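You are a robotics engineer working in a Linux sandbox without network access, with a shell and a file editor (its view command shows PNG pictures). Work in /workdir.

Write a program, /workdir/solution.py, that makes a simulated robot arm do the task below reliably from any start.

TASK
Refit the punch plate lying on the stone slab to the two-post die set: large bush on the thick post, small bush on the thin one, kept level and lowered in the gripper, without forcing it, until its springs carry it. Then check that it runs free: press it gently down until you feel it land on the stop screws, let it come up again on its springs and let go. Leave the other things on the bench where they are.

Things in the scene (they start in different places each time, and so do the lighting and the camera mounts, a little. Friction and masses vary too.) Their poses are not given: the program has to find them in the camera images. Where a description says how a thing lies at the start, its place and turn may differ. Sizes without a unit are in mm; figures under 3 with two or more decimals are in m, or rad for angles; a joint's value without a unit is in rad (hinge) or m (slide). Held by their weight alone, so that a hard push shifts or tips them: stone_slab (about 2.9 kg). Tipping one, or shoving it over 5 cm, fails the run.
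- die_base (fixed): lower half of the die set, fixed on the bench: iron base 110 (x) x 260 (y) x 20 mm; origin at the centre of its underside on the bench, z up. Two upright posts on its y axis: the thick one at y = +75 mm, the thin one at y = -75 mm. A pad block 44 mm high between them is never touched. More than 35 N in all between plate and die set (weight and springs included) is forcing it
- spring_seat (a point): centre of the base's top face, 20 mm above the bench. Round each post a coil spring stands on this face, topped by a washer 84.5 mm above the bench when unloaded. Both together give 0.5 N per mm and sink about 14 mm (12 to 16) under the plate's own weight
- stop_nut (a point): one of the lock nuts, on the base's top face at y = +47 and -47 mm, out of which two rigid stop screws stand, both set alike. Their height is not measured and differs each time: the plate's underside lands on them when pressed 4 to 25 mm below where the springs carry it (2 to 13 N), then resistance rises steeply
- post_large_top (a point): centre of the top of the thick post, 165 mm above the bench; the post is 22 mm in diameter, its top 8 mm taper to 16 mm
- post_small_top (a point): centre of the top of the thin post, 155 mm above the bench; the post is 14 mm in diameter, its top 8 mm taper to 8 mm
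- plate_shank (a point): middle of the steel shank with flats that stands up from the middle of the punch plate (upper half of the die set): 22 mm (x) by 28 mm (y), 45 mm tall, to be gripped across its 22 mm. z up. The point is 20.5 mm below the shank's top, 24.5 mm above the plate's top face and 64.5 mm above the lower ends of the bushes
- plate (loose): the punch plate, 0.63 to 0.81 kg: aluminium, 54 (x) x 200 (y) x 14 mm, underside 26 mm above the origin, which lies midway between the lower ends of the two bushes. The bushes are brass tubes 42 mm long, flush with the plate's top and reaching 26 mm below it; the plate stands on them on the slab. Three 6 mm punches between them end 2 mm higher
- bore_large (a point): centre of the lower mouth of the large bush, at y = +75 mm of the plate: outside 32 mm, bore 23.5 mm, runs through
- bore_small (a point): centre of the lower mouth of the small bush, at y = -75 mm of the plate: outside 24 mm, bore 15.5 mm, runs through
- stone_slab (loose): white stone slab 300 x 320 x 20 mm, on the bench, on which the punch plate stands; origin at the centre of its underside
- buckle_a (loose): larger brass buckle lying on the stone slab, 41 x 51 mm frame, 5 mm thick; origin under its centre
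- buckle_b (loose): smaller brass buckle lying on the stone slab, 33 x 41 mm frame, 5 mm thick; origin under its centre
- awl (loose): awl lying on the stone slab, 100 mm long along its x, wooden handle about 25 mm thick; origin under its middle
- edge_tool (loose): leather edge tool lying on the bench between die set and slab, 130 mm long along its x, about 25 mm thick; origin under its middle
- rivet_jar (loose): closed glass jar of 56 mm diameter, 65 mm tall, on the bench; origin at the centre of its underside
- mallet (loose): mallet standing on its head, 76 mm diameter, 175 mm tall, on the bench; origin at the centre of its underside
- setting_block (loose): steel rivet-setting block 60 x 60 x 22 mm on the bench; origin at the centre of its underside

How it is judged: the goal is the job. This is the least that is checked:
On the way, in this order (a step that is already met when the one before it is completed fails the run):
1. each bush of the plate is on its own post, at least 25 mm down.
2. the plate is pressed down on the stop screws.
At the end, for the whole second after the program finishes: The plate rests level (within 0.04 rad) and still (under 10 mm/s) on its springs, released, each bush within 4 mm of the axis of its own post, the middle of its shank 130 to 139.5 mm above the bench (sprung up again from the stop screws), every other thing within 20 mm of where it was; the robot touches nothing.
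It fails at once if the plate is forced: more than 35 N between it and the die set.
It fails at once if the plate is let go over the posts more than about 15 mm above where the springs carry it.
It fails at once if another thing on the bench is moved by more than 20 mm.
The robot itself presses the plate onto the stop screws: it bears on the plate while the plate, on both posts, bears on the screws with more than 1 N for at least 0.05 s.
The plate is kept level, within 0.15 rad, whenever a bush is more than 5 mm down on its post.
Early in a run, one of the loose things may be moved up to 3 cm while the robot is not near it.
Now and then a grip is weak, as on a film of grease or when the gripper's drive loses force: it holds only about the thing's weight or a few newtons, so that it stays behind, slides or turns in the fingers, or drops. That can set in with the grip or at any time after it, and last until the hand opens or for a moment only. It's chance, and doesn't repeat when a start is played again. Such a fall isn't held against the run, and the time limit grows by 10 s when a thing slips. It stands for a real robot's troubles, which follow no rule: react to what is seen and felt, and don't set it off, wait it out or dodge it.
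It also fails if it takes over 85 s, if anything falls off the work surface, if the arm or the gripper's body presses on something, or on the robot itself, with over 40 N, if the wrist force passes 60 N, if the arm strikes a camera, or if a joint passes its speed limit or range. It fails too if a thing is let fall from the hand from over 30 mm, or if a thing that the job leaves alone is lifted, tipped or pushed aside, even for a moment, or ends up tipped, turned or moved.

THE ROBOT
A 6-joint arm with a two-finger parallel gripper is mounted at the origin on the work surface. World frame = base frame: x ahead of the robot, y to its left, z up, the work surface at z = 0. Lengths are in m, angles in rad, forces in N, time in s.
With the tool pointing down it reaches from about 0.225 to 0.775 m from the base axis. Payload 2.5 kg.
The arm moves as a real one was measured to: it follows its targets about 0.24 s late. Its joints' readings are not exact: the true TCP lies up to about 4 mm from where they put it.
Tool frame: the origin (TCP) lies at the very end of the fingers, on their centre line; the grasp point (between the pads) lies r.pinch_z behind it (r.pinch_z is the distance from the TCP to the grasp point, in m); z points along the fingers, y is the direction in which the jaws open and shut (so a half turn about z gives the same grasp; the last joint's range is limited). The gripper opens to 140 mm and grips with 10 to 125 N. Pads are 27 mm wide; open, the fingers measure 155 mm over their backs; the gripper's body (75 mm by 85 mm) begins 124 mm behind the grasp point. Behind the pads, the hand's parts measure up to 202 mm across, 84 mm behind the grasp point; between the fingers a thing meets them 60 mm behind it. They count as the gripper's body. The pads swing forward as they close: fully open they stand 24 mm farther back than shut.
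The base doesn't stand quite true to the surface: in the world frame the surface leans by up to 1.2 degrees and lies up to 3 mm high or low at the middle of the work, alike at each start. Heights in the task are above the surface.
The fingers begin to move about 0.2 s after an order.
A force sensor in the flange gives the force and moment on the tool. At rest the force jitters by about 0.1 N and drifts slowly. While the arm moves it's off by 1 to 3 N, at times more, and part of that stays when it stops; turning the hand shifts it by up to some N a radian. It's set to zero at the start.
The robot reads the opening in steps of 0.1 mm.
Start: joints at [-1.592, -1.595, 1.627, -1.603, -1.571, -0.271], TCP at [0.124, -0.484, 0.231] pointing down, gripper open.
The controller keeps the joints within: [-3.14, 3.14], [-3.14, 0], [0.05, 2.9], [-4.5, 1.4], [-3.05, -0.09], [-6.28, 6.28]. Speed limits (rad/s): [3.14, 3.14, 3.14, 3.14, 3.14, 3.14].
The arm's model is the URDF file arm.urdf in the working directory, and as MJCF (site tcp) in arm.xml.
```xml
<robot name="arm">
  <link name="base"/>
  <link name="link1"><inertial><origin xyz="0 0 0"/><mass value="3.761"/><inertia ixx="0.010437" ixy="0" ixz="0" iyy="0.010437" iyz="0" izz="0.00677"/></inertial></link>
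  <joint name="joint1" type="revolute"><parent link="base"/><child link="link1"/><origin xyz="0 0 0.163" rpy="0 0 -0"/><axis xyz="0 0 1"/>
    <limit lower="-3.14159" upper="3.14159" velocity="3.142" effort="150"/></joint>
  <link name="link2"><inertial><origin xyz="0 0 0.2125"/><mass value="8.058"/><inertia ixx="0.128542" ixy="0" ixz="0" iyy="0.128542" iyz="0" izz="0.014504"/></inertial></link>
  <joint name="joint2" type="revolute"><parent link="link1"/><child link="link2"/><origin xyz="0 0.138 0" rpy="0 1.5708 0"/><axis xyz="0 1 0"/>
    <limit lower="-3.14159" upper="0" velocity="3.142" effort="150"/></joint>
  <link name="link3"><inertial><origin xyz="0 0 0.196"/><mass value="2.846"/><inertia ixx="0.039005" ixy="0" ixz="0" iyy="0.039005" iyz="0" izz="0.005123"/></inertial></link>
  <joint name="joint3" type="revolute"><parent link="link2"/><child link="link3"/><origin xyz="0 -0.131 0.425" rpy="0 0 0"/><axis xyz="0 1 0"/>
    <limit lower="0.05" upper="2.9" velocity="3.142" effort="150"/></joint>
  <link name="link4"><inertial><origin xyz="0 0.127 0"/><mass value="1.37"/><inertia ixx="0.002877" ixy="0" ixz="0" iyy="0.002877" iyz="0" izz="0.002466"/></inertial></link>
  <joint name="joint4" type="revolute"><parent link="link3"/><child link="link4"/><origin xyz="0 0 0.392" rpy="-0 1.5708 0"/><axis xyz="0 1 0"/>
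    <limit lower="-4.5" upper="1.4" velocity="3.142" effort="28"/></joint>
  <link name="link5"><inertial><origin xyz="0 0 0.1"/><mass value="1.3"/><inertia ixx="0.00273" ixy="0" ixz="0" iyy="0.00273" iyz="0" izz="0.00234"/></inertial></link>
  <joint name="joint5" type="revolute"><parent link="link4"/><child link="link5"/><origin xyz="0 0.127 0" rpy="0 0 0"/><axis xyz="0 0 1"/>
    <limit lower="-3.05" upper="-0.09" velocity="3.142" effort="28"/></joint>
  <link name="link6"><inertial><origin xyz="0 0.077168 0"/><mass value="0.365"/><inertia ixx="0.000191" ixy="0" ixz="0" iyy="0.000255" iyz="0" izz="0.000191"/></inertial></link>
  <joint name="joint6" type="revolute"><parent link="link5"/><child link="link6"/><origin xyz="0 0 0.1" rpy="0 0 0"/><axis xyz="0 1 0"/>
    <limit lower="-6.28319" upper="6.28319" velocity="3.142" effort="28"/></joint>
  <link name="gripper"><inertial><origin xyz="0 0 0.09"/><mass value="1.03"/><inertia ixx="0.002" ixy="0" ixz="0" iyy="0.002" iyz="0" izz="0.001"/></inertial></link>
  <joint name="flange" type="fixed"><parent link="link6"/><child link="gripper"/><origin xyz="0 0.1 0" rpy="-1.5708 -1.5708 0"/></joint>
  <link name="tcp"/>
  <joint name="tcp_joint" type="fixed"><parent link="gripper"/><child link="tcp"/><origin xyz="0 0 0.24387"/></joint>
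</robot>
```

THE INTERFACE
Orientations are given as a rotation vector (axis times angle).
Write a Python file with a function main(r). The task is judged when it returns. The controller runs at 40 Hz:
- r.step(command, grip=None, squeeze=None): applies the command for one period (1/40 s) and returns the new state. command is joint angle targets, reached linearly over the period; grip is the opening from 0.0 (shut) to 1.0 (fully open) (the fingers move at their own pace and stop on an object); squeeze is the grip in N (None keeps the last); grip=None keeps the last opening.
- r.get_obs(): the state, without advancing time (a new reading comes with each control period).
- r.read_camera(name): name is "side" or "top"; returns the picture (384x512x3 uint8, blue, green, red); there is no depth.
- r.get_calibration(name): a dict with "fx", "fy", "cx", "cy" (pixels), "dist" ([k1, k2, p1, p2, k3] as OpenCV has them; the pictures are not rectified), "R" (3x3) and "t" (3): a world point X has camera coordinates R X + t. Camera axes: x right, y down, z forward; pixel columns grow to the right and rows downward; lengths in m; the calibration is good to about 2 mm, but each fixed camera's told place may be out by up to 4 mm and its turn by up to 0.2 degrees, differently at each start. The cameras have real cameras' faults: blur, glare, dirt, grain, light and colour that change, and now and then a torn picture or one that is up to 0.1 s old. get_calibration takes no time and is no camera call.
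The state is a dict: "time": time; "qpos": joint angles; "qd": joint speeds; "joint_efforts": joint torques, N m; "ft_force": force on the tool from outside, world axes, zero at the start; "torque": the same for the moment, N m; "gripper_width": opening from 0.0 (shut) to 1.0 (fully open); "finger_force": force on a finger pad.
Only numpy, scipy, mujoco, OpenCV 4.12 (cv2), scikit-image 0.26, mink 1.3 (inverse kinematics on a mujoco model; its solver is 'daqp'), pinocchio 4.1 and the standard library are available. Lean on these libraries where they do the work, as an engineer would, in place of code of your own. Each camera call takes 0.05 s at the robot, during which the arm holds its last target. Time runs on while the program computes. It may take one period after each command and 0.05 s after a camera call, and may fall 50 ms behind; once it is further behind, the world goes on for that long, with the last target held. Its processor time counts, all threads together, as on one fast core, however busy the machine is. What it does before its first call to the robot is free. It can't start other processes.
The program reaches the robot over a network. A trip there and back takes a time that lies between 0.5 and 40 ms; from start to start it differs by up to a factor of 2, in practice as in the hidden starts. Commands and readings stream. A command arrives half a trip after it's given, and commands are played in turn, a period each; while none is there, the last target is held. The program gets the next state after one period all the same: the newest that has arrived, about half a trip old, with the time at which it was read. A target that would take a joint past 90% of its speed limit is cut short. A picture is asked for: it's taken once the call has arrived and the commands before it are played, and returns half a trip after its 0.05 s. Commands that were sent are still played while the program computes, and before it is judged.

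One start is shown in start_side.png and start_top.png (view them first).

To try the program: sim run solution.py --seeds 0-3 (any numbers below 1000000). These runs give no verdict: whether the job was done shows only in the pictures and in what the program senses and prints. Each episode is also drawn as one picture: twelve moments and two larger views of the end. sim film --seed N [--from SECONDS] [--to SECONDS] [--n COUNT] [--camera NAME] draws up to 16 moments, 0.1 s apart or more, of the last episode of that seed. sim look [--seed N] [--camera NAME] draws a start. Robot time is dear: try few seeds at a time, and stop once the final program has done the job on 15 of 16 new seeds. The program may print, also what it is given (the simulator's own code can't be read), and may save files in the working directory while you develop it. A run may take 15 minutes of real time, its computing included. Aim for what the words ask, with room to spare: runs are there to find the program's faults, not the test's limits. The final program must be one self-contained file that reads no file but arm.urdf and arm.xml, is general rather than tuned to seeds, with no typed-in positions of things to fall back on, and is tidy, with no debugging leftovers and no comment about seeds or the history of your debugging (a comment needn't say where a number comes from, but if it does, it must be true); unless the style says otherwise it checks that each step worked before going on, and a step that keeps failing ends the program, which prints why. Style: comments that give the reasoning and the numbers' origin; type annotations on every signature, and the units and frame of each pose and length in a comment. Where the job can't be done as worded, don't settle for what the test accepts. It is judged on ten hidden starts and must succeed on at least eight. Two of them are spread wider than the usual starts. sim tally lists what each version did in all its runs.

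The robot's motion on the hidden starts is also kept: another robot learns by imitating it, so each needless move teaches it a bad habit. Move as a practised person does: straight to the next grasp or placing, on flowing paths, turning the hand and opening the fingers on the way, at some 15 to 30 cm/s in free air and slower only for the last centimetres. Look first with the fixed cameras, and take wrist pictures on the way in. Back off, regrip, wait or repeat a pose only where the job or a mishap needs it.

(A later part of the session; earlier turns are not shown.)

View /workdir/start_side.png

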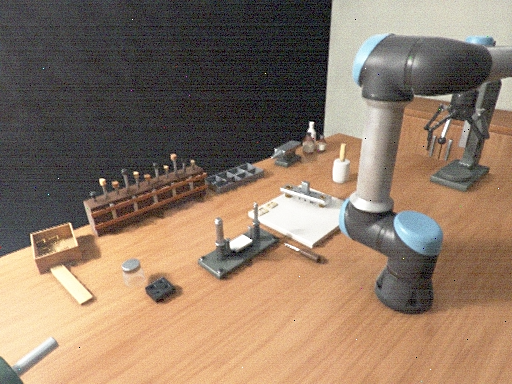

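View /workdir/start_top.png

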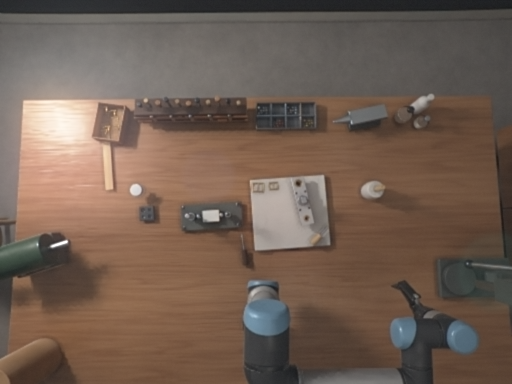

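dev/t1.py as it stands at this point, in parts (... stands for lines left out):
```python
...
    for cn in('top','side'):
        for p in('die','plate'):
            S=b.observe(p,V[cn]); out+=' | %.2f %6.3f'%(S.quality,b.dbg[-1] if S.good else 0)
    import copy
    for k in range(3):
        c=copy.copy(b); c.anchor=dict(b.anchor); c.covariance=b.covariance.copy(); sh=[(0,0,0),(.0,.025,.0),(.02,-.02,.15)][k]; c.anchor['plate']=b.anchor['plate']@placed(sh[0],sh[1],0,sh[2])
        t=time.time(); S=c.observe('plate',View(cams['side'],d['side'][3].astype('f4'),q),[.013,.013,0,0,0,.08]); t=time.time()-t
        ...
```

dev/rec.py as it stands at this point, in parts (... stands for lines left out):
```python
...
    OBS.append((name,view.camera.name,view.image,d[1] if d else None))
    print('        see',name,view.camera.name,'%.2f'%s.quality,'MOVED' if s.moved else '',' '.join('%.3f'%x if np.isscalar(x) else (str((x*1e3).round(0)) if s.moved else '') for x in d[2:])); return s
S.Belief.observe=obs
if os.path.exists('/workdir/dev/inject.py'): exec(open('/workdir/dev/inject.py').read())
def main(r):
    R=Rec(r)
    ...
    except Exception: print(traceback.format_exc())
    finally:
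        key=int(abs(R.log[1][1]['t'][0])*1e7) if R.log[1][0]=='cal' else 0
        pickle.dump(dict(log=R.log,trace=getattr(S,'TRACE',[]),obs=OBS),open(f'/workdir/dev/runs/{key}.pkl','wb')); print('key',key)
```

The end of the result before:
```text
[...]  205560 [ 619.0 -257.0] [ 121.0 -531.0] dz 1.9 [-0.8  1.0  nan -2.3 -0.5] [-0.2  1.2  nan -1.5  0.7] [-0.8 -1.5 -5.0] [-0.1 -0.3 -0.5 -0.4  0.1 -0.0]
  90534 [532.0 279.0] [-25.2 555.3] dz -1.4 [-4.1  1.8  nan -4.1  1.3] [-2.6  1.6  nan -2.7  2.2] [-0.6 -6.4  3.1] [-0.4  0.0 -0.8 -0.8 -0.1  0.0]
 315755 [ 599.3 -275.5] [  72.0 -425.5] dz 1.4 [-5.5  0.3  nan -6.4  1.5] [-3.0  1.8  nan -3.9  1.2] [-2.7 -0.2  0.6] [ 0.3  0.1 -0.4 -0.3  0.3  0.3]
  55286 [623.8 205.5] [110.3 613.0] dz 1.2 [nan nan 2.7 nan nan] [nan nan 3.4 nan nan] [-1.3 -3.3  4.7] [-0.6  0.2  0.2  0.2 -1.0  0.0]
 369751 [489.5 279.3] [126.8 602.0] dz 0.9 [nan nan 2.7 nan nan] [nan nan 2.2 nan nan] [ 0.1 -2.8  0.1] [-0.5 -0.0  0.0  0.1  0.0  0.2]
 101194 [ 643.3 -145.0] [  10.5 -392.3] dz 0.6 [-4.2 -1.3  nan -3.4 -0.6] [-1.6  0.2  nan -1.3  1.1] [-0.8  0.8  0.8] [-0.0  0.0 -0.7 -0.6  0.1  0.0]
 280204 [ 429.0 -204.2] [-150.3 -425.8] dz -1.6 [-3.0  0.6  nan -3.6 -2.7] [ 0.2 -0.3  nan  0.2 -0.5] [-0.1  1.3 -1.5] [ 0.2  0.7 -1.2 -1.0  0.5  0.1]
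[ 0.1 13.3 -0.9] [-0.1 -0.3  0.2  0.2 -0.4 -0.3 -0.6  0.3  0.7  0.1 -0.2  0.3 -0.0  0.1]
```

```bash
cd /workdir; cat > dev/r2.py <<'E'
import sys; sys.path.insert(0,'dev')
from replay import *
RS=[load(f) for f in sorted(glob.glob('dev/runs/*.pkl'),key=os.path.getmtime)]
def mk(h=0,sh=.002,sl=.0007,sj=.002,ct=.0025,cr=.002):
    def init(b):
        b.state[12:15]=h,-.0009,-.0133
        b.covariance[np.arange(21),np.arange(21)]=np.square(([ct]*3+[cr]*3)*2+[sh,sl,sl]+[sj]*6)
    return init
def ev(name,init,hook=None,v=False):
    E=[];X=[]
    for R in RS:
        b,e0,e1=run(R,init,hook); E.append(np.r_[e0,e1]); X.append(b.state[:21])
        if v: print('%7s'%R['key'],R['die'].place[:2]*1e3,e0,e1,b.state[:21]*1e3)
    print(name,'mean',np.nanmean(E,0),'sd',np.nanstd(E,0))
    if v: print(np.mean(X,0)*1e3,'\n',np.std(X,0)*1e3)
if __name__=='__main__':
    ev('tilt',mk(),v=True)
    for sj in(.001,.003):ev(f'sj{sj}',mk(sj=sj))
    for h in(-.002,.002):ev(f'h{h}',mk(h=h,sh=.001))
E
OMP_NUM_THREADS=1 python dev/r2.py
```

```text
 353405 [ 453.0 -226.7] [ 1.6 -0.9  nan  1.5  0.0] [ 1.3  0.1  nan  1.3 -0.0] [ -0.2   1.7   0.0   1.6   0.0   0.1   1.4  -3.4  -1.3  -1.2   0.9  -0.8  -0.8  -1.0 -13.2   0.0  -0.2   0.1  -0.0   0.2   0.0]
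 143624 [507.3 314.0] [-5.0 -5.3  nan -4.0  0.4] [ 0.5 -0.3  nan  0.9  0.8] [  1.7   0.3   1.2   0.1  -1.4   1.5   2.7  -2.3  -3.1   1.2   1.4  -2.0  -1.2  -1.1 -13.2  -1.2  -0.1  -2.0  -1.5  -0.6  -0.1]
  22367 [416.5 272.8] [ nan  nan -1.0  nan  nan] [ nan  nan -0.0  nan  nan] [  1.2   0.1   1.6   0.1  -1.2   0.3   5.4  -0.8  -2.1  -0.0  -0.4   1.1  -0.4  -1.4 -13.4  -1.3   1.1  -2.3  -1.8  -0.7  -0.1]
 213869 [ 472.0 -137.0] [-0.8  6.3  nan -0.4 -0.2] [ 0.4  0.5  nan  0.4 -0.0] [  0.0  -0.2  -0.2   0.3   0.0  -1.3   1.6  -2.7  -0.9  -1.3   0.6   0.8  -0.7  -0.9 -13.2  -1.2   0.4  -0.5  -0.3   0.0   0.1]
 235626 [570.0 199.0] [-0.8 -1.4  nan -1.2  0.7] [ 0.2 -0.7  nan -0.3  1.1] [ -1.6   1.0   0.9   1.0   1.3  -1.8   3.6   0.1  -3.0  -0.3   1.5   2.9  -1.4  -1.2 -13.1  -0.1  -0.2  -0.6  -0.6  -0.1   0.0]
 263597 [ 505.0 -334.7] [ 0.5 10.5  nan  0.7  0.3] [-0.2  2.1  nan -0.3  0.5] [ -0.2  -0.5  -0.7  -0.6   0.1  -0.3   1.1  -1.5  -0.0  -1.1  -0.2  -0.8  -0.5  -0.9 -13.2  -2.1  -0.1  -0.7  -0.4  -0.9  -0.1]
  18264 [433.5 269.5] [-1.0  3.1  nan -0.8  0.9] [ 2.0 -0.7  nan  2.1  1.3] [ -0.3   0.1  -1.4  -0.4   0.1   1.5   4.0  -0.4  -0.4  -0.9  -1.2  -0.5  -1.2  -1.3 -13.4  -0.9   0.1  -1.3  -1.0  -0.6   0.1]
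 205560 [ 619.0 -257.0] [ 0.4  1.4  nan -1.2 -0.2] [ 1.1  0.9  nan -0.2  0.1] [ -0.4  -0.1  -0.2  -0.2   0.4   0.4   2.1   0.7  -0.9  -0.2  -0.2   1.1  -0.7  -0.9 -13.3  -0.1  -0.3  -0.7  -0.5   0.1  -0.0]
  90534 [532.0 279.0] [-1.6  1.5  nan -1.6 -0.4] [ 1.3 -0.0  nan  1.1 -0.1] [  0.2   1.5  -0.3   1.4  -0.1  -0.1   3.0  -2.4  -1.6  -0.7   0.9  -0.2  -1.2  -1.2 -13.1  -0.4   0.0  -1.1  -1.0  -0.1  -0.0]
 315755 [ 599.3 -275.5] [-4.1 -1.1  nan -4.8  0.1] [-1.1  0.5  nan -1.8  0.1] [  1.0   0.6  -0.7   0.6  -0.9  -0.1   2.1  -0.4  -3.5   2.8   2.0   1.0  -2.6  -0.7 -13.2   0.4  -0.1  -0.5  -0.4   0.4   0.3]
  55286 [623.8 205.5] [ nan  nan -1.5  nan  nan] [ nan  nan -0.9  nan  nan] [ -0.3  -0.5  -0.7  -0.2   0.3  -0.7   2.6  -1.4  -2.2  -0.0   1.3   0.7  -1.8  -1.4 -13.1  -1.8  -0.0  -0.6  -0.6  -0.5   0.2]
 369751 [489.5 279.3] [ nan  nan -1.2  nan  nan] [nan nan 0.0 nan nan] [ -1.4   0.6   1.2   0.1   1.4   0.3   5.5  -1.8  -1.0   0.3  -1.3   1.1   0.2  -1.2 -13.2  -1.1  -0.2  -0.7  -0.4  -0.2   0.3]
 101194 [ 643.3 -145.0] [-2.6 -0.6  nan -1.9  0.1] [ 0.6 -0.0  nan  0.9  0.4] [  0.7   0.1  -1.0   0.3  -0.5  -1.3   2.0  -0.3  -0.6  -0.8   0.1   2.5  -1.0  -0.8 -13.2  -0.1   0.1  -0.8  -0.7   0.2   0.1]
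 280204 [ 429.0 -204.2] [-2.1  1.5  nan -2.4 -0.2] [0.7 0.2 nan 0.9 0.2] [  1.3   0.6   1.5   0.3  -1.3  -0.1   0.5  -1.0  -2.0  -1.3   2.1   0.2  -0.3  -0.9 -13.2   0.1   0.7  -1.1  -0.8   0.5   0.1]
tilt mean [-1.4  1.4 -1.2 -1.5  0.1  0.6  0.2 -0.3  0.5  0.4] sd [1.9 4.0 0.2 1.8 0.4 0.8 0.8 0.4 1.0 0.5]
[  0.1   0.4   0.1   0.3  -0.1  -0.1   2.7  -1.3  -1.6  -0.2   0.5   0.5  -1.0  -1.1 -13.2  -0.7   0.1  -0.9  -0.7  -0.2   0.1] 
 [0.9 0.7 1.0 0.6 0.8 0.9 1.4 1.1 1.0 1.1 1.1 1.3 0.7 0.2 0.1 0.8 0.4 0.6 0.5 0.4 0.1]
sj0.001 mean [-1.4  1.4 -1.2 -1.5  0.1  0.4  0.4 -0.4  0.3  0.4] sd [1.9 4.0 0.2 1.8 0.4 0.8 1.0 0.3 1.0 0.5]
sj0.003 mean [-1.4  1.4 -1.2 -1.5  0.1  0.9  0.0 -0.5  0.7  0.4] sd [1.9 4.0 0.2 1.8 0.4 0.9 0.6 0.5 1.0 0.5]
h-0.002 mean [-1.6  1.6 -1.2 -1.6  0.2  0.6  0.3 -0.3  0.5  0.4] sd [1.8 4.3 0.2 1.8 0.4 0.8 0.8 0.4 1.0 0.4]
h0.002 mean [-1.0  1.1 -1.2 -1.1  0.1  0.5  0.2 -0.3  0.4  0.3] sd [1.9 3.6 0.3 1.7 0.4 0.7 0.7 0.5 0.9 0.5]
```

```bash
cd /workdir; cat > dev/r3.py <<'E'
import pickle,glob,numpy as np,os
np.set_printoptions(precision=3,suppress=True,linewidth=200)
for f in sorted(glob.glob('dev/runs/*.pkl'),key=os.path.getmtime):
    tr=pickle.load(open(f,'rb'))['trace']
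    D=[(F,M) for t,v,p,F,M,*_ in tr if p[2]>.157 and np.linalg.norm(F)>2]
    if len(D)<8: continue
    F,M=map(np.array,zip(*D))
    # M = r x F with free r
    A=np.vstack([np.array([[0,f[2],-f[1]],[-f[2],0,f[0]],[f[1],-f[0],0]]) for f in F]); r=np.linalg.lstsq(A,M.ravel(),rcond=None)[0]
    print(os.path.basename(f),len(D),F.mean(0),F.std(0),r,(A@r-M.ravel()).reshape(-1,3).std(0))
E
python dev/r3.py
```

```text
22367.pkl 32 [ 0.301 -0.914 11.805] [0.401 1.733 3.879] [-0.024  0.066 -0.109] [0.028 0.076 0.016]
235626.pkl 54 [-3.903 -0.828  2.469] [1.207 0.58  1.091] [-0.024  0.064 -0.106] [0.062 0.056 0.012]
18264.pkl 12 [-2.5   -0.332  0.974] [0.279 0.259 0.808] [ 0.001  0.079 -0.129] [0.093 0.06  0.016]
90534.pkl 26 [-3.941  1.288  2.614] [1.007 0.83  1.611] [-0.037  0.095 -0.123] [0.076 0.051 0.028]
315755.pkl 41 [-3.58   1.983  3.013] [0.944 0.557 1.027] [-0.013  0.097 -0.115] [0.064 0.065 0.026]
55286.pkl 33 [-0.262 -1.401 12.364] [0.72  1.362 4.105] [-0.019  0.082 -0.116] [0.067 0.066 0.022]
369751.pkl 32 [-0.593 -0.964 12.449] [0.684 1.661 3.826] [ 0.     0.072 -0.125] [0.049 0.028 0.018]
101194.pkl 14 [-3.371  0.145  2.787] [1.055 0.146 1.149] [ 0.054  0.079 -0.178] [0.032 0.041 0.012]
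```

```bash
cd /workdir; python - <<'E'
import re
s=open('dev/p1_vision.py').read()
s='\n'.join(l for l in s.split('\n') if 'self.dbg' not in l)
s=s.replace("PINCH = 0.0188         # from the TCP back to the middle of the pads (r.pinch_z)\n","")
s=s.replace('''SPRING_RATE = 500.0    # both springs together, N/m
''','''SPRING_RATE = 500.0    # both springs together, N/m
REST = WASHER_TOP - 0.014  # plate's height where the springs carry it (die frame), give or take 2 mm
''')
s=s.replace('''

# --------------------------------------------- first search''','''

# --------------------------------------------- first search''')
a=s.index('def grip_frame(');b=s.index('@dataclass\nclass Sighting')
s=s[:a]+s[b:]
a=s.index('@dataclass\nclass Sighting')
s=s[:a]+'''@dataclass
class Sighting:
    """The outcome of looking for a part."""

    quality: float = 0.0  # share of its outline that lies on edges
    score: float = 0.0    # how strong those edges are, 0 to 1
    moved: bool = False   # it was not where it had been believed to be

    @property
    def good(self) -> bool:
        return self.quality > 0.3


class Belief:
    """A Kalman filter over the parts' poses and over the errors of what measures them."""

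    CAMERA = {"top": slice(0, 6), "side": slice(6, 12)}  # twist about the camera's eye, world axes
    BENCH = slice(12, 15)   # height at BENCH_MIDDLE, and lean about x and y
    JOINTS = slice(15, 21)  # true angles less the readings
    PART = {"die": slice(21, 27), "plate": slice(27, 33)}  # twist from the part's anchor
    SHAPE = {"die": DIE, "plate": PLATE}
    BENCH_MIDDLE = np.array([0.5, 0.0, 0.0])  # world frame, m
    # The bench's lean about x and y, rad, is the same at each start.  It was calibrated by touch,
    # from the hand's heights at the slab and at the die set in many layouts (0.4 mm residual).
    BENCH_LEAN = (-0.0009, -0.0133)
    # What an outline fit gets wrong however many pieces it has (shadows, rounded edges).
    FIT_ERROR = np.diag(np.square([0.0006] * 3 + [0.008, 0.015, 0.004]))

    def __init__(self, kinematics: Kinematics, pinch: float) -> None:
        """pinch: from the TCP back to the middle of the pads, m."""
        self.kinematics = kinematics
        self.state = np.zeros(33)
        self.state[self.BENCH] = 0.0, *self.BENCH_LEAN
        # Standard deviations of roughly half the bounds that the task gives, but for the lean.
        sigma = np.ones(33)
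        sigma[:12] = ([0.0025] * 3 + [0.002] * 3) * 2
        sigma[self.BENCH] = 0.002, 0.0008, 0.0008
        sigma[self.JOINTS] = 0.0022
        self.covariance = np.diag(sigma ** 2)
        self.anchor = {"die": np.eye(4), "plate": np.eye(4)}  # bench frame; hand frame for a held plate
        self.held = False
        # Both parts look nearly the same end for end: this sums up the evidence against the half turn.
        self.vote = {"die": 0.0, "plate": 0.0}
        # The plate's two poses in the hand frame when its shank is gripped across the flats.
        grip = placed(z=SHANK_MIDDLE - pinch)
        grip[:3, :3] = [[0, 1, 0], [1, 0, 0], [0, 0, -1]]
        self.grips = grip, grip @ placed(yaw=np.pi)

    def branch(self) -> Belief:
        """A copy on which a guess can be tried."""
        return copy.deepcopy(self, {id(self.kinematics): self.kinematics})

'''+s[s.index('    def bench(self'):]
s=s.replace("from collections","import copy\nfrom collections")
s=s.replace('''        """Start a part afresh at an anchor, with standard deviations for its twist."""
        index = self.PART[name]
        self.anchor[name] = anchor
''','''        """Start a part afresh at an anchor (bench frame), with standard deviations for its twist."""
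        index = self.PART[name]
        self.anchor[name] = anchor
        self.held &= name != "plate"
''')
s=s.replace("square = grip_frame(in_hand(self.state)[1, 0] > 0)","square = self.grips[int(in_hand(self.state)[1, 0] < 0)]")
s=s[:s.index('    def observe(')]+'''    def touch(self, post_y: float, height: float, joints: Array) -> None:
        """Learn that the bush at post_y (plate frame, m) stands at a height (die frame, m)."""
        def bush_height(state: Array) -> Array:
            on_die = between(self.part(state, "die", joints), self.part(state, "plate", joints))
            return transform(on_die, np.array([0.0, post_y, 0.0]))[2]

        row = slopes(bush_height, self.state)
        gain = self.covariance @ row / (row @ self.covariance @ row + 0.0005 ** 2)
        self.state = self.state + gain * (height - bush_height(self.state))
        self.covariance = self.covariance - np.outer(gain, row @ self.covariance)

    def observe(self, name: str, view: View, upset: list[float] | None = None) -> Sighting:
        """Fit a part in a view, and learn from the fit if it is good.

        upset holds standard deviations for a twist by which the part may have been moved
        unnoticed; that is believed only if it fits the picture clearly better.
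        """
        screens = self.kinematics.screens(view.joints)
        pose = self.apparent(self.state, name, view)
        fit = OutlineFit(view, self.SHAPE[name], pose, screens)
        if fit.share_in_sight < 0.35:
            return Sighting()
        jacobian = slopes(lambda state: to_twist(between(pose, self.apparent(state, name, view))), self.state)
        spread = jacobian @ self.covariance @ jacobian.T + self.FIT_ERROR
        twist, remaining, quality = fit.refine(fit.search(spread), spread)
        sighting = Sighting(quality, fit.score(twist))
        if upset is not None:
            wide = spread + np.diag(np.square(upset))
            far_twist, far_remaining, far_quality = fit.refine(fit.search(wide), wide)
            far = Sighting(far_quality, fit.score(far_twist), moved=True)
            if far.good and far.score > sighting.score + 0.03:
                self.loosen(name, upset)
                sighting, spread, twist, remaining = far, wide, far_twist, far_remaining
        if sighting.good:
            # The fit is the Kalman update of the part's apparent pose; pass it on to the state.
            gain = self.covariance @ jacobian.T @ np.linalg.inv(spread)
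            self.state = self.state + gain @ twist
            self.covariance = self.covariance - gain @ (spread - remaining) @ gain.T
            pose = pose @ from_twist(twist)
            as_is, turned = (OutlineFit(view, self.SHAPE[name], p, screens).score(np.zeros(6))
                             for p in (pose, pose @ placed(yaw=np.pi)))
            # From above, the thick and the thin end differ by too few pixels to count for much.
            self.vote[name] += (as_is - turned) * (0.3 if view.camera.name == "top" else 1.0)
            if self.vote[name] < 0:
                self.turn_round(name)
        return sighting
'''
s=s.replace('''        low, high = (np.clip(f(pixels, (0, 1)).astype(int) + pad, 0, [510, 382]) for f, pad in ((np.min, -3), (np.max, 4)))
        patch = np.s_[low[1]:high[1] + 1, low[0]:high[0] + 1]
''','''        low = np.clip(pixels.min((0, 1)) - 3, 0, size - 1).astype(int)
        high = np.clip(pixels.max((0, 1)) + 4, 0, size - 1).astype(int)
        patch = np.s_[low[1]:high[1] + 1, low[0]:high[0] + 1]
''').replace('''        inside = ((pixels > 3) & (pixels < np.array(view.image.shape[1::-1]) - 4)).all((1, 2))''','''        size = np.array(view.image.shape[1::-1])
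        inside = ((pixels > 3) & (pixels < size - 4)).all((1, 2))''')
s=s.replace("# The pad's white top is measured in the pictures; the rest is from the task's description.","# Sizes from the task's description, except the pad's white top, which is measured in the\n# pictures, and the shank, which looks 1 mm smaller all round for its rounded edges.")

j=open('dev/p2_job.py').read()
j=j[:j.index('# ---------------------------------------------------------------------- job')]
j=j.replace('''FLANGE = 0.24387     # from the TCP back to the force sensor, m (arm.urdf)
''','''LAG = 0.24           # s by which the arm follows its targets
FULL_OPENING = 0.140  # m
SENSOR = 0.344       # m from the TCP back to the point about which moments read (fitted to contacts)
''')
j=j.replace("# force and moment at the flange, world axes","# force (N) and moment (N m), world axes")
j=j.replace("        self.opening, self.squeeze = 1.0, None\n","        self.opening = FULL_OPENING  # ordered gap between the pads, m\n")
j=j.replace("grip=self.opening, squeeze=self.squeeze)","grip=self.opening / FULL_OPENING, squeeze=SQUEEZE)")
j=j.replace("FULL_OPENING = 0.140  # m\n","FULL_OPENING = 0.140  # m\nSQUEEZE = 100.0      # N; the steel shank can take it, and the plate then stays level in the pads\n")
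j=j.replace('''    def joints(self) -> Array:
        return''','''    def joints(self) -> Array:
        """The joint readings, rad."""
        return''').replace('''    def hand(self) -> Array:
        return''','''    def hand(self) -> Array:
        """The hand's pose by the joint readings."""
        return''').replace('''    def follow(self, poses: Iterator[Array]) -> None:
''','''    def follow(self, poses: Iterator[Array]) -> None:
        """Play a flight."""
''')
j+='''# ---------------------------------------------------------------------- job

OPENING = 0.052   # m: 15 mm clear on either side of the shank
NO_SHANK = 0.015  # m; pads closer than this have nothing between them
TRAVEL = 0.215    # m, bench frame: height of what travels lowest, 40 mm over the mallet, the tallest thing
# The plate's height (die frame, m) for the last look: it clears the posts even if it has slid in the pads.
HOVER = THICK_TOP + 0.028
THREADED = THIN_TOP - TAPER - 0.003  # plate's height (die frame, m) with both bushes past the tapers

# Standard deviations of a part's twist (m, rad; its own frame).
STANDING = [0.005, 0.005, 0.0003, 0.001, 0.001, 0.02]  # just found in the top view
FALLEN = [0.005, 0.005, 0.003, 0.04, 0.06, 0.03]       # found after a fall, perhaps on some small thing
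ON_POSTS = [0.0005, 0.0005, 0.006, 0.015, 0.015, 0.005]
SHOVED = [0.013, 0.013, 0.0, 0.0, 0.0, 0.08]           # pushed by up to 3 cm
SLIPPED = [0.0, 0.003, 0.010, 0.10, 0.0, 0.0]          # slid or tipped between the pads


class Mishap(Exception):
    """The plate is not in the hand as it should be, but the job can be taken up again."""


def dead_band(values: Array, width: float) -> Array:
    """The vector, shortened by width."""
    return unit(values) * max(0.0, float(np.linalg.norm(values)) - width)


class Job:
    """The steps of the task."""

    def __init__(self, robot: Any, kinematics: Kinematics) -> None:
        self.kinematics = kinematics
        self.arm = Arm(robot, kinematics)
        self.belief = Belief(kinematics, robot.pinch_z)
        self.home = self.arm.target  # hand pose (world frame) that leaves the top view free
        self.stood = np.eye(4)       # where the plate last stood, bench frame
        self.weight = 7.1            # of the plate, N: the middle of its range until it is weighed
        self.tare = np.zeros(6)      # the wrench that the plate gives when it hangs free in the hand

    def run(self) -> None:
        """Do the job, taking it up again after a mishap."""
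        self.survey()
        for attempts_left in reversed(range(4)):
            try:
                self.pick_up()
                if not self.on_posts():
                    self.carry()
                    self.fit_on_posts()
                self.lower()
                self.let_up(self.press())
                self.let_go()
                return
            except Mishap as mishap:
                if not attempts_left:
                    raise Failure(f"{mishap}, in the last of four attempts") from mishap
                self.say(f"{mishap}: looking for the plate")
                self.find_again()

    def say(self, text: str) -> None:
        """Print a line of progress."""
        print(f"{self.arm.state['time']:5.1f} s  {text}")

    # What is believed

    def pose(self, name: str) -> Array:
        """A part's pose in the world frame."""
        return self.belief.part(self.belief.state, name, self.arm.joints)

    def on_bench(self, name: str) -> Array:
        """A part's pose in the bench frame."""
        return between(self.belief.bench(self.belief.state), self.pose(name))

    def height(self) -> float:
        """The plate's height in the die frame, m."""
        return float(between(self.pose("die"), self.pose("plate"))[2, 3])

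    def on_posts(self) -> bool:
        """Whether the plate is on both posts."""
        on_die = between(self.pose("die"), self.pose("plate"))
        return bool(np.hypot(*on_die[:2, 3]) < 0.008 and REST - 0.01 < on_die[2, 3] < THIN_TOP)

    def target_for(self, hand: Array) -> Array:
        """The target that brings the hand to a true pose (world frame) despite the joint readings' errors."""
        joints = self.kinematics.joints(hand, self.arm.target_joints)
        return self.kinematics.hand(joints - self.belief.state[Belief.JOINTS])

    def target_over_posts(self, offset: Array) -> Array:
        """The target that holds the plate square to the die set, at an offset (die frame, m)."""
        in_hand = between(self.belief.hand(self.belief.state, self.arm.joints), self.pose("plate"))
        return self.target_for(self.pose("die") @ placed(*offset) @ np.linalg.inv(in_hand))

    def grip_target(self) -> Array:
        """The target for gripping the shank; of the two ways round, the one with less turning."""
        hands = [self.pose("plate") @ np.linalg.inv(grip) for grip in self.belief.grips]
        return self.target_for(min(hands, key=lambda hand: abs(heading(self.arm.target, hand))))

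    # Finding the parts

    def survey(self) -> None:
        """Find the die set and the plate before the arm moves."""
        for _ in range(6):
            top, side = self.arm.look("top", 3), self.arm.look("side", 2)
            die, plate = find_die(top), find_plate(top, SLAB_TOP)
            if min(die.score, plate.score) < 0.55:  # The parts reach about 0.8, and 0.65 in glare.
                continue
            belief = self.belief.branch()
            belief.put("die", placed(*die.place[:2], 0.0, die.place[2]), STANDING)
            belief.put("plate", placed(*plate.place[:2], SLAB_TOP, plate.place[2]), STANDING)
            belief.vote["plate"] = 0.3 * plate.margin
            seen = {name for view in (top, side) for name in ("die", "plate") if belief.observe(name, view).good}
            if len(seen) == 2:
                self.belief = belief
                self.say("found the die set and the plate")
                return
        raise Failure("the die set and the plate cannot both be made out in the pictures")

    def find_again(self) -> None:
        """Open the hand and find the plate: where it stood, on the posts, or wherever it has fallen."""
        arm = self.arm
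        self.open()
        arm.settle(0.05)
        die, side = self.on_bench("die"), arm.look("side", 2)
        guesses = [(self.stood, STANDING, SHOVED)]
        guesses += [(raised(die, height), ON_POSTS, None) for height in np.arange(REST, THIN_TOP, 0.02)]
        if self.try_guesses(guesses, [side]):
            return
        # The arm hides from the top camera what lies under it, so it draws back until the plate shows.
        corner = np.append(arm.target[:2, 3], max(arm.target[2, 3], self.home[2, 3]))
        for share in (0.0, 0.5, 1.0):
            if share:
                aside = arm.target.copy()
                aside[:3, 3] = corner + share * (self.home[:3, 3] - corner)
                way_up = np.append(arm.target[:2, 3], corner[2])
                arm.follow(arm.plan(aside, [way_up], [(0.03, 0.05)], (0.0, CRUISE, 0.0)))
                arm.settle(0.05)
                side = arm.look("side", 2)
            top = arm.look("top", 2)
            matches = [(floor, find_plate(top, floor)) for floor in (0.0, SLAB_TOP)]
            guesses = [(placed(*match.place[:2], floor, match.place[2]), FALLEN, None)
                       for floor, match in matches if match.score > 0.65]
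            if self.try_guesses(guesses, [top, side]):
                return
        raise Failure("the plate is not standing upright anywhere in sight")

    def try_guesses(self, guesses: list[tuple[Array, list[float], list[float] | None]], views: list[View]) -> bool:
        """Believe the guess at the plate that the views bear out best, if they bear out any.

        A guess is an anchor (bench frame), its standard deviations, and those of a possible upset.
        """
        best = 0.47  # The plate scores about 0.6; clutter that is fitted as the plate, less.
        for anchor, sigma, upset in guesses:
            belief = self.belief.branch()
            belief.put("plate", anchor, sigma)
            belief.vote["plate"] = 0.02
            sightings = [belief.observe("plate", view, upset) for view in views]
            score = np.mean([sighting.score * sighting.good for sighting in sightings])
            if score > best:
                best, self.belief = score, belief
        return best > 0.47

    # Fetching the plate

    def open(self) -> None:
        """Open the fingers until they are clear of the shank."""
        self.arm.opening = OPENING
        for _ in range(60):
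            self.arm.step()
            if self.arm.width > 0.030:
                return
        raise Failure("the fingers do not open")

    def pick_up(self) -> None:
        """Fly to the shank, look again on the way in, and grip it."""
        arm = self.arm
        arm.opening = OPENING
        above = raised(self.grip_target(), 0.060)  # The finger tips are 20 mm over the shank.
        away = above[:3, 3] - arm.target[:3, 3]
        speed = 0.0
        if np.hypot(*away[:2]) > 0.04:
            level = max(arm.target[2, 3], TRAVEL)
            corners = [np.append(pose[:2, 3], level) for pose in (arm.target, above)]
            cuts = [(0.03, 0.05), (0.20, 0.12)]
            skip = int(level == arm.target[2, 3])  # No need to rise first.
            arm.follow(arm.plan(above, corners[skip:], cuts[skip:], (0.0, CRUISE, 0.10), turning=(0.0, 0.8)))
            speed = 0.08
            # The arm is still catching up with its target while this picture is taken.
            for camera in ("side", "top"):
                sighting = self.belief.observe("plate", arm.look(camera, 1), None if self.on_posts() else SHOVED)
                if sighting.good:
                    break
            if sighting.moved:
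                self.say("the plate has been moved: following it")
        goal = self.grip_target()
        corner = np.append(goal[:2, 3], min(goal[2, 3] + 0.050, arm.target[2, 3]))
        for pose in arm.plan(goal, [corner], [(0.03, 0.02)], (speed, 0.12, 0.0), turning=(0.0, 0.5)):
            arm.step(pose)
            if arm.wrench(2)[2] - arm.wrench(30)[2] > 8.0:
                arm.step(raised(arm.hand, 0.01))
                raise Mishap("the fingers met something on their way down")
        self.close()

    def close(self) -> None:
        """Close the fingers on the shank and check that they hold it firmly."""
        arm = self.arm
        # The fingers start 0.2 s after the order, by when the arm has covered the last 6 mm.
        for _ in range(20):
            if arm.hand[2, 3] - arm.target[2, 3] < 0.006:
                break
            arm.step()
        self.stood = self.on_bench("plate")
        arm.opening = 0.0
        for _ in range(7):
            arm.step()
        self.tare = arm.wrench(4) - self.weight * np.append(UP, np.zeros(3))
        widths = deque([arm.width], maxlen=3)
        for _ in range(60):
            arm.step()
            widths.append(arm.width)
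            if arm.width < OPENING - 0.01 and max(widths) - min(widths) < 0.0003:
                break
        # The shank's 22 mm read about 19.5 mm, as the fingers give under the squeeze.
        if not NO_SHANK < arm.width < 0.024:
            raise Mishap(f"the fingers closed to {arm.width * 1000:.0f} mm, not on the shank's flats")
        if arm.state["finger_force"] < SQUEEZE / 3:
            raise Mishap("the grip is weak")
        self.belief.take_hold(arm.joints)
        self.say("gripped the shank")

    def check_held(self) -> None:
        """Raise a Mishap if the shank has left the fingers."""
        if self.arm.width < NO_SHANK:
            raise Mishap("the plate has slipped out of the fingers")

    def carry(self) -> None:
        """Lift the plate, weigh it on the way up, and swing it over the posts."""
        arm = self.arm
        goal = self.target_over_posts(HOVER * UP)
        level = goal[2, 3] + TRAVEL - HOVER
        corners = [np.append(pose[:2, 3], level) for pose in (arm.target, goal)]
        start, loads = arm.hand[2, 3], []
        # The turn waits until the plate's ends are above the things round it.
        for pose in arm.plan(goal, corners, [(0.15, 0.09), (0.09, 0.022)], (0.0, CRUISE, 0.0), (0.2, 0.95)):
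            arm.step(pose)
            self.check_held()
            risen = arm.hand[2, 3] - start
            if risen > 0.005:
                loads.append(self.weight + self.tare[2] - arm.wrench(1)[2])
            if len(loads) >= 4 and risen < 0.040 and max(loads[-4:]) < 3.0:
                raise Mishap("the plate has stayed behind")
        self.weight = float(np.clip(np.median(loads[:40]), 0.63 * 9.81, 0.81 * 9.81))

    def sight_over_posts(self) -> None:
        """Look at the hovering plate and the posts in one side view, in which the camera's errors cancel."""
        arm = self.arm
        for _ in range(5):
            arm.settle(0.015)
            self.check_held()
            view = arm.look("side", 2)
            self.belief.observe("die", view)
            sighting = self.belief.observe("plate", view, SLIPPED)
            if sighting.moved:
                self.say("the plate has shifted in the fingers: allowing for it")
            goal = self.target_over_posts(HOVER * UP)
            if np.linalg.norm(to_twist(between(arm.target, goal))[3:]) > 0.05:
                # It is tipped or the wrong way round: right it up here, then look again.
                arm.follow(arm.plan(goal, [], [], (0.0, CRUISE, 0.0)))
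            elif sighting.good:
                return
        self.say("no clear view of the plate over the posts: going by feel")

    def fit_on_posts(self) -> None:
        """Line the plate up and lower it over both tapers; if a bush stands on its post, try again."""
        arm = self.arm
        # The view is least sure along its line of sight, so later tries go that way first.  A bush
        # finds its post from 3.75 mm off, so steps of 4.5 mm leave no gap.
        sight = unit(-transform(np.linalg.inv(self.pose("die")), arm.cameras["side"].eye) * [1, 1, 0])
        for along, across in ((0, 0), (0, 0), (1, 0), (-1, 0), (0, 1), (0, -1)):
            self.sight_over_posts()
            for _ in range(2):
                arm.step()
            self.tare = arm.wrench(3)
            offset = 0.0045 * (along * sight + across * np.cross(UP, sight)) + (THICK_TOP + 0.003) * UP
            # The arm sags under the plate, so the target moves by what the hand has to move.
            goal = self.target_over_posts(offset) @ between(arm.hand, arm.target)
            corner = np.append(goal[:2, 3], (goal[2, 3] + arm.target[2, 3]) / 2)
            for pose in arm.plan(goal, [corner], [(0.02, 0.01)], (0.0, 0.06, 0.012), turning=(0.0, 0.6)):
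                arm.step(pose)
                if self.contact(2)[0][2] > 4.0:
                    arm.step(raised(pose, arm.hand[2, 3] - pose[2, 3]))
                    break
            if self.thread():
                self.say("both bushes are on their posts")
                return
            self.say("a bush stands on the top of its post: lifting off to look again")
            self.belief.loosen("plate", [0.002, 0.002, 0.003, 0.01, 0.0, 0.005])
            post = (POST_Y, THICK_TOP) if self.height() > (THICK_TOP + THIN_TOP) / 2 else (-POST_Y, THIN_TOP)
            self.belief.touch(*post, arm.joints)
            arm.follow(arm.plan(raised(arm.target, THICK_TOP + 0.010 - self.height()), [], [], (0.0, 0.05, 0.0)))
        raise Failure("the bushes do not go on to the posts")

    # Going by feel

    def contact(self, count: int) -> tuple[Array, Array]:
        """The die set's force (N) on the plate and its moment (N m) about the bushes' middle; die axes."""
        wrench = self.arm.wrench(count) - self.tare
        lever = transform(self.pose("plate"), PLATE_TOP / 2 * UP) - transform(self.arm.hand, -SENSOR * UP)
        axes = self.pose("die")[:3, :3]
        return wrench[:3] @ axes, (wrench[3:] - np.cross(lever, wrench[:3])) @ axes

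    def glide(self, speed: float) -> None:
        """One period along the posts at speed (m/s, up is positive), giving way to what pushes the plate aside.

        The gains are low enough to stay calm with the arm's lag, and the dead bands lie above
        the sensor's errors in slow motion.
        """
        force, moment = self.contact(2)
        height, pivot = self.height(), self.pose("die")
        rate = np.zeros(6)
        rate[:2] = 0.0006 * dead_band(force[:2], 1.0)
        rate[2] = speed
        if height < THIN_TOP:  # With one post only, a moment about z just means a push at that post.
            rate[5] = 0.05 * dead_band(moment[2:], 0.06)[0]
        if height < THREADED:
            # The force's error, times the hand's length, looks like a tilting moment: a true one
            # must show in the sensor's own moment as well.
            sensed = (self.arm.wrench(2) - self.tare)[3:] @ pivot[:3, :3]
            rate[3:5] = 0.05 * dead_band(np.median([moment, sensed, np.zeros(3)], axis=0)[:2], 0.15)
        pivot[:3, 3] = transform(self.pose("plate"), PLATE_TOP / 2 * UP)
        self.arm.step(pivot @ from_twist(rate * PERIOD) @ between(pivot, self.arm.target))
        self.check_held()

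    def thread(self) -> bool:
        """Lower both bushes over the tapers, slowing as they push back; False if the plate gets no further."""
        heights: list[float] = []
        while self.height() > THREADED:
            force, _ = self.contact(2)
            push = force[2] + 0.4 * np.linalg.norm(force[:2])
            self.glide(-0.014 * np.clip((6.0 - push) / 5.0, -0.4, 1.0))
            heights.append(self.height())
            # A flat top pushes straight up; a taper pushes aside, and the plate is given time to follow.
            patience = 12 if force[2] > max(5.0, 2.5 * np.linalg.norm(force[:2])) else 80
            if len(heights) > patience and heights[-patience] - heights[-1] < 0.001:
                return False
        return True

    def lower(self) -> None:
        """Slide the plate down the posts until the springs carry its weight."""
        for _ in range(3):
            speed = 0.014
            while (force := self.contact(4)[0][2]) < self.weight:
                if self.height() < REST - 0.030:
                    raise Failure("the springs do not take the plate's weight")
                ahead = max(0.0, self.height() - LAG * speed - REST)
                speed = min(speed + 0.15 * PERIOD, 0.05, 0.007 + 2.0 * ahead, 0.007 + 0.06 * max(0.0, 1 - force / 5))
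                self.glide(-speed)
            if self.height() > REST + 0.008:
                # Too soon for the springs: either the plate has slid down in the pads, or it binds.
                self.glide(LAG * speed / PERIOD)
                self.arm.settle(0.015)
                self.belief.loosen("plate", [0.0, 0.0, 0.013, 0.0, 0.0, 0.0])
                self.belief.observe("plate", self.arm.look("side", 2))
            if self.height() < REST + 0.008:
                self.say("the springs carry the plate")
                return
            self.say("the plate binds on the posts: easing it")
            for _ in range(20):
                self.glide(0.006)
        raise Failure("the plate keeps binding on the posts")

    def press(self) -> float:
        """Press the plate on to the stop screws; returns the springs' force there, N.

        The springs give 0.5 N per mm, the screws (through the arm) about 15, so the landing is a
        sudden surplus over the springs' line.  The arm's lag adds about 1 N to it for each mm/s,
        so the press slows down as the springs use up more of the 35 N allowed.
        """
        start = self.height()

        def surplus() -> float:
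            return self.contact(1)[0][2] - SPRING_RATE * (start - self.height())

        history, last_felt, advance = [surplus()], 0.0, 0.0
        # With the plate on the lowest screws and the finger tips down on it, the TCP is 0.083 m high.
        while between(self.pose("die"), self.arm.hand)[2, 3] > 0.075:
            force = self.contact(2)[0][2]
            if force > 27.0:
                break
            speed = np.interp(force, [8.0, 20.0], [0.006, 0.0035])
            self.glide(-speed)
            advance += speed * PERIOD
            usual = np.median(history[-40:])
            history.append(surplus())
            if history[-1] < usual + last_felt + 1.5:
                continue
            # The target runs ahead of the hand: take half that lead back at once, and feel again at rest.
            self.glide(min(LAG * speed, advance) / 2 / PERIOD)
            felt = []
            for _ in range(8):
                self.glide(0.0)
                felt.append(surplus() - usual)
            last_felt, advance = max(0.0, float(np.median(felt))), 0.0
            if last_felt > 2.5:
                self.say(f"landed on the stop screws, {(start - self.height()) * 1000:.0f} mm further down")
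                return float(usual + SPRING_RATE * (start - self.height()))
        self.let_up(0.0)
        raise Failure("no landing on the stop screws was felt")

    def let_up(self, pressed: float) -> None:
        """Rise with the plate, pressed with that force (N), until the springs alone carry it."""
        arm, speed, start = self.arm, 0.0, self.height()
        for _ in range(200):
            to_go = (self.contact(4)[0][2] - self.weight) / SPRING_RATE - (arm.target[2, 3] - arm.hand[2, 3])
            if to_go < 0.0003 and speed > 0:
                break
            speed = min(speed + 0.15 * PERIOD, 0.03, 0.004 + 3.0 * max(0.0, to_go))
            self.glide(speed)
        for _ in range(4):
            self.glide(0.0)
        # A plate that stuck would have stopped pushing at once, long before the springs were let out.
        if self.height() - start < (pressed - self.weight) / SPRING_RATE - 0.008:
            raise Mishap("the plate has not come up with the hand")

    def let_go(self) -> None:
        """Release the plate, draw the hand up and check in the side view that the plate has sprung up."""
        arm = self.arm
        self.open()
        self.belief.put("plate", raised(self.on_bench("die"), REST), ON_POSTS)
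        arm.follow(arm.plan(raised(arm.target, 0.07), [], [], (0.0, 0.2, 0.0)))
        if not self.belief.observe("plate", arm.look("side", 2)).good:
            self.say("done: the plate came up freely by feel, but the camera cannot confirm it")
        elif abs(self.height() - REST) < 0.005:
            self.say(f"done: the plate runs free, its shank {(self.height() + SHANK_MIDDLE) * 1000:.1f} mm high")
        else:
            raise Mishap("the plate does not rest where its springs should carry it")


KINEMATICS = Kinematics()


def main(r: Any) -> None:
    """Do the task with the robot r, or print why it could not be done."""
    job = Job(r, KINEMATICS)
    try:
        job.run()
    except Failure as failure:
        job.say(f"stopped: {failure}")
'''
j=j.replace("KINEMATICS = Kinematics()\n\n\n","").replace("Job(r, KINEMATICS)","Job(r, Kinematics())")
open('solution.py','w').write(s+j)
E
cat > dev/rec.py <<'E'
import sys,pickle,traceback,os,numpy as np
sys.path.insert(0,'/workdir'); sys.dont_write_bytecode=True
import solution as S
np.set_printoptions(precision=1,suppress=True,linewidth=200)
class Rec:
    def __init__(s,r): s.r=r; s.log=[]; s.pinch_z=r.pinch_z; s.hook=None
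    def get_obs(s): o=s.r.get_obs(); s.log.append(('obs',o)); return o
    def get_calibration(s,n): o=s.r.get_calibration(n); s.log.append(('cal',o,n)); return o
    def read_camera(s,n): o=s.r.read_camera(n); s.log.append(('pic',o,n)); return o
    def step(s,c,grip=None,squeeze=None):
        if s.hook: grip,squeeze=s.hook(grip,squeeze)
        o=s.r.step(c,grip=grip,squeeze=squeeze); s.log.append(('step',o,np.array(c),grip)); return o
TRACE=[];SEE=[];G={}
_o=S.Belief.observe
def obs(self,name,view,upset=None):
    s=_o(self,name,view,upset); SEE.append('%s%s %.2f/%.2f%s'%(name[0],view.camera.name[0],s.quality,s.score,'M'*int(s.moved))); return s
S.Belief.observe=obs
_g=S.Job.glide
def glide(self,v):
    _g(self,v); TRACE.append((self.arm.state['time'],v,S.to_twist(S.between(self.pose('die'),self.pose('plate'))),*self.contact(1),self.arm.width,self.arm.state['finger_force']))
S.Job.glide=glide
_i=S.Job.__init__
def init(self,*a): _i(self,*a); G['job']=self
S.Job.__init__=init
def main(r):
    R=G['R']=Rec(r)
    if os.path.exists('/workdir/dev/inject.py'): exec(open('/workdir/dev/inject.py').read(),globals())
    try: S.main(R)
    except Exception: print(traceback.format_exc())
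    finally:
        key=int(abs(R.log[1][1]['t'][0])*1e7); print(' '.join(SEE))
        pickle.dump(dict(log=R.log,trace=TRACE),open(f'/workdir/dev/runs/{key}.pkl','wb'))
        sl=[p[:2] for t,v,p,*_ in TRACE if .09<p[2]<.14]; ff=[e[1]['finger_force'] for e in R.log if e[0]=='step' and e[3]==0 and e[1]['gripper_width']<.16]
        print('key',key,'err',np.mean(sl,0)*1e3 if sl else None,'maxF %.1f'%max([np.linalg.norm(t[3]) for t in TRACE]+[0]),'maxM %.2f'%max([np.linalg.norm(t[4]) for t in TRACE]+[0]),'W %.1f'%G['job'].weight,'minff %.0f'%min(ff[2:] or [0]),'votes',{k:round(v,3) for k,v in G['job'].belief.vote.items()})
E
mv dev/runs dev/runs0; mkdir dev/runs; sim run dev/rec.py --seeds 2,10,11,14-18 | grep -v 'drawn\|printed'
```

```text
seed 2: ran (18.13 s, 0.11 s of it while the program computed)
  peaks (forces smoothed over 0.04 s; joint_speed as a share of its limit): {'wrist_N': 16.31, 'joint_speed': 0.32}
      0.3 s  found the die set and the plate
      3.8 s  gripped the shank
     10.2 s  both bushes are on their posts
     12.4 s  the springs carry the plate
     14.8 s  landed on the stop screws, 12 mm further down
     16.8 s  done: the plate runs free, its shank 134.4 mm high
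    dt 0.66/0.73 pt 0.53/0.56 ds 0.64/0.80 ps 0.61/0.66 ps 0.59/0.64 ds 0.68/0.79 ps 0.68/0.67 ps 0.57/0.57
    key 22367 err [-1.   0.2] maxF 24.1 maxM 0.48 W 7.8 minff 98 votes {'die': 0.08, 'plate': 0.114}
seed 10: ran (18.05 s, 0.11 s of it while the program computed)
  peaks (forces smoothed over 0.04 s; joint_speed as a share of its limit): {'wrist_N': 12.95, 'joint_speed': 0.48}
      0.3 s  found the die set and the plate
      4.0 s  gripped the shank
     10.7 s  both bushes are on their posts
     12.8 s  the springs carry the plate
     14.9 s  landed on the stop screws, 10 mm further down
     16.8 s  done: the plate runs free, its shank 135.0 mm high
    dt 0.73/0.73 pt 0.47/0.53 ds 0.74/0.74 ps 0.38/0.64 ps 0.28/0.65 pt 0.60/0.59 ds 0.72/0.73 ps 0.58/0.54 ps 0.57/0.49
    key 55286 err [-0.1  0.3] maxF 19.7 maxM 0.33 W 7.2 minff 97 votes {'die': 0.09, 'plate': 0.091}
seed 11: ran (28.3 s, 0.1 s of it while the program computed)
  peaks (forces smoothed over 0.04 s; joint_speed as a share of its limit): {'wrist_N': 22.09, 'joint_speed': 0.52}
      0.3 s  found the die set and the plate
      3.3 s  gripped the shank
     11.9 s  a bush stands on the top of its post: lifting off to look again
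     13.5 s  a bush stands on the top of its post: lifting off to look again
     15.2 s  a bush stands on the top of its post: lifting off to look again
     18.7 s  both bushes are on their posts
     20.8 s  the springs carry the plate
     24.7 s  landed on the stop screws, 19 mm further down
     27.0 s  done: the plate runs free, its shank 135.5 mm high
    dt 0.66/0.73 pt 0.37/0.40 ds 0.65/0.78 ps 0.00/0.00 ps 0.00/0.00 pt 0.59/0.48 ds 0.64/0.78 ps 0.52/0.62 ds 0.66/0.78 ps 0.62/0.65 ds 0.66/0.78 ps 0.68/0.67 ds 0.66/0.77 ps 0.66/0.66 ds 0.68/0.78 ps 0.69/0.66 ps 0.55/0.55
    key 369751 err [-2.5  1.1] maxF 29.9 maxM 2.02 W 7.8 minff 17 votes {'die': 0.271, 'plate': 0.198}
seed 14: ran (21.29 s, 0.1 s of it while the program computed)
  peaks (forces smoothed over 0.04 s; joint_speed as a share of its limit): {'wrist_N': 17.51, 'joint_speed': 0.47}
      0.3 s  found the die set and the plate
      5.1 s  gripped the shank
     11.2 s  both bushes are on their posts
     13.3 s  the springs carry the plate
     17.7 s  landed on the stop screws, 21 mm further down
     20.0 s  done: the plate runs free, its shank 135.0 mm high
    dt 0.67/0.69 pt 0.59/0.55 ds 0.63/0.70 ps 0.71/0.67 ps 0.70/0.67 ds 0.62/0.70 ps 0.62/0.59 ps 0.62/0.53
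    key 15899 err [0.1 0.8] maxF 24.2 maxM 0.39 W 6.7 minff 97 votes {'die': 0.062, 'plate': 0.081}
seed 15: ran (19.06 s, 0.09 s of it while the program computed)
  peaks (forces smoothed over 0.04 s; joint_speed as a share of its limit): {'wrist_N': 13.68, 'joint_speed': 0.5}
      0.3 s  found the die set and the plate
      4.0 s  gripped the shank
     10.3 s  both bushes are on their posts
     12.7 s  the springs carry the plate
     15.7 s  landed on the stop screws, 15 mm further down
     17.8 s  done: the plate runs free, its shank 133.2 mm high
    dt 0.77/0.72 pt 0.61/0.55 ds 0.64/0.75 ps 0.60/0.63 ps 0.55/0.67 ds 0.64/0.75 ps 0.54/0.54 ps 0.56/0.52
    key 285919 err [-0.   0.2] maxF 21.7 maxM 0.40 W 7.9 minff 97 votes {'die': 0.085, 'plate': 0.133}
seed 16: ran (22.04 s, 0.09 s of it while the program computed)
  peaks (forces smoothed over 0.04 s; joint_speed as a share of its limit): {'wrist_N': 15.27, 'joint_speed': 0.45}
      0.3 s  found the die set and the plate
      4.9 s  gripped the shank
     11.6 s  both bushes are on their posts
     13.8 s  the springs carry the plate
     18.5 s  landed on the stop screws, 21 mm further down
     20.7 s  done: the plate runs free, its shank 134.3 mm high
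    dt 0.62/0.68 pt 0.53/0.52 ds 0.59/0.69 ps 0.52/0.68 ps 0.57/0.69 ds 0.66/0.71 ps 0.50/0.59 ps 0.49/0.49
    key 420158 err [0.5 2.4] maxF 22.8 maxM 0.60 W 7.6 minff 97 votes {'die': 0.047, 'plate': 0.068}
seed 17: ran (18.59 s, 0.1 s of it while the program computed)
  peaks (forces smoothed over 0.04 s; joint_speed as a share of its limit): {'wrist_N': 13.66, 'joint_speed': 0.31}
      0.3 s  found the die set and the plate
      3.6 s  gripped the shank
     10.2 s  both bushes are on their posts
     12.3 s  the springs carry the plate
     15.2 s  landed on the stop screws, 15 mm further down
     17.3 s  done: the plate runs free, its shank 136.1 mm high
    dt 0.74/0.69 pt 0.54/0.55 ds 0.66/0.69 ps 0.58/0.58 ps 0.56/0.57 ds 0.64/0.69 ps 0.66/0.58 ps 0.52/0.49
    key 310831 err [ 0.5 -0.3] maxF 20.5 maxM 0.52 W 7.1 minff 97 votes {'die': 0.09, 'plate': 0.109}
seed 18: ran (22.04 s, 0.1 s of it while the program computed)
  peaks (forces smoothed over 0.04 s; joint_speed as a share of its limit): {'wrist_N': 17.16, 'joint_speed': 0.45}
      0.3 s  found the die set and the plate
      5.1 s  gripped the shank
     11.3 s  both bushes are on their posts
     13.5 s  the springs carry the plate
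     18.5 s  landed on the stop screws, 23 mm further down
     20.7 s  done: the plate runs free, its shank 135.1 mm high
    dt 0.55/0.73 pt 0.44/0.48 ds 0.66/0.73 ps 0.56/0.66 ps 0.51/0.65 ds 0.69/0.75 ps 0.46/0.51 ps 0.55/0.48
    key 225706 err [0.6 1. ] maxF 23.8 maxM 0.70 W 7.1 minff 98 votes {'die': 0.06, 'plate': 0.061}
8 run
```

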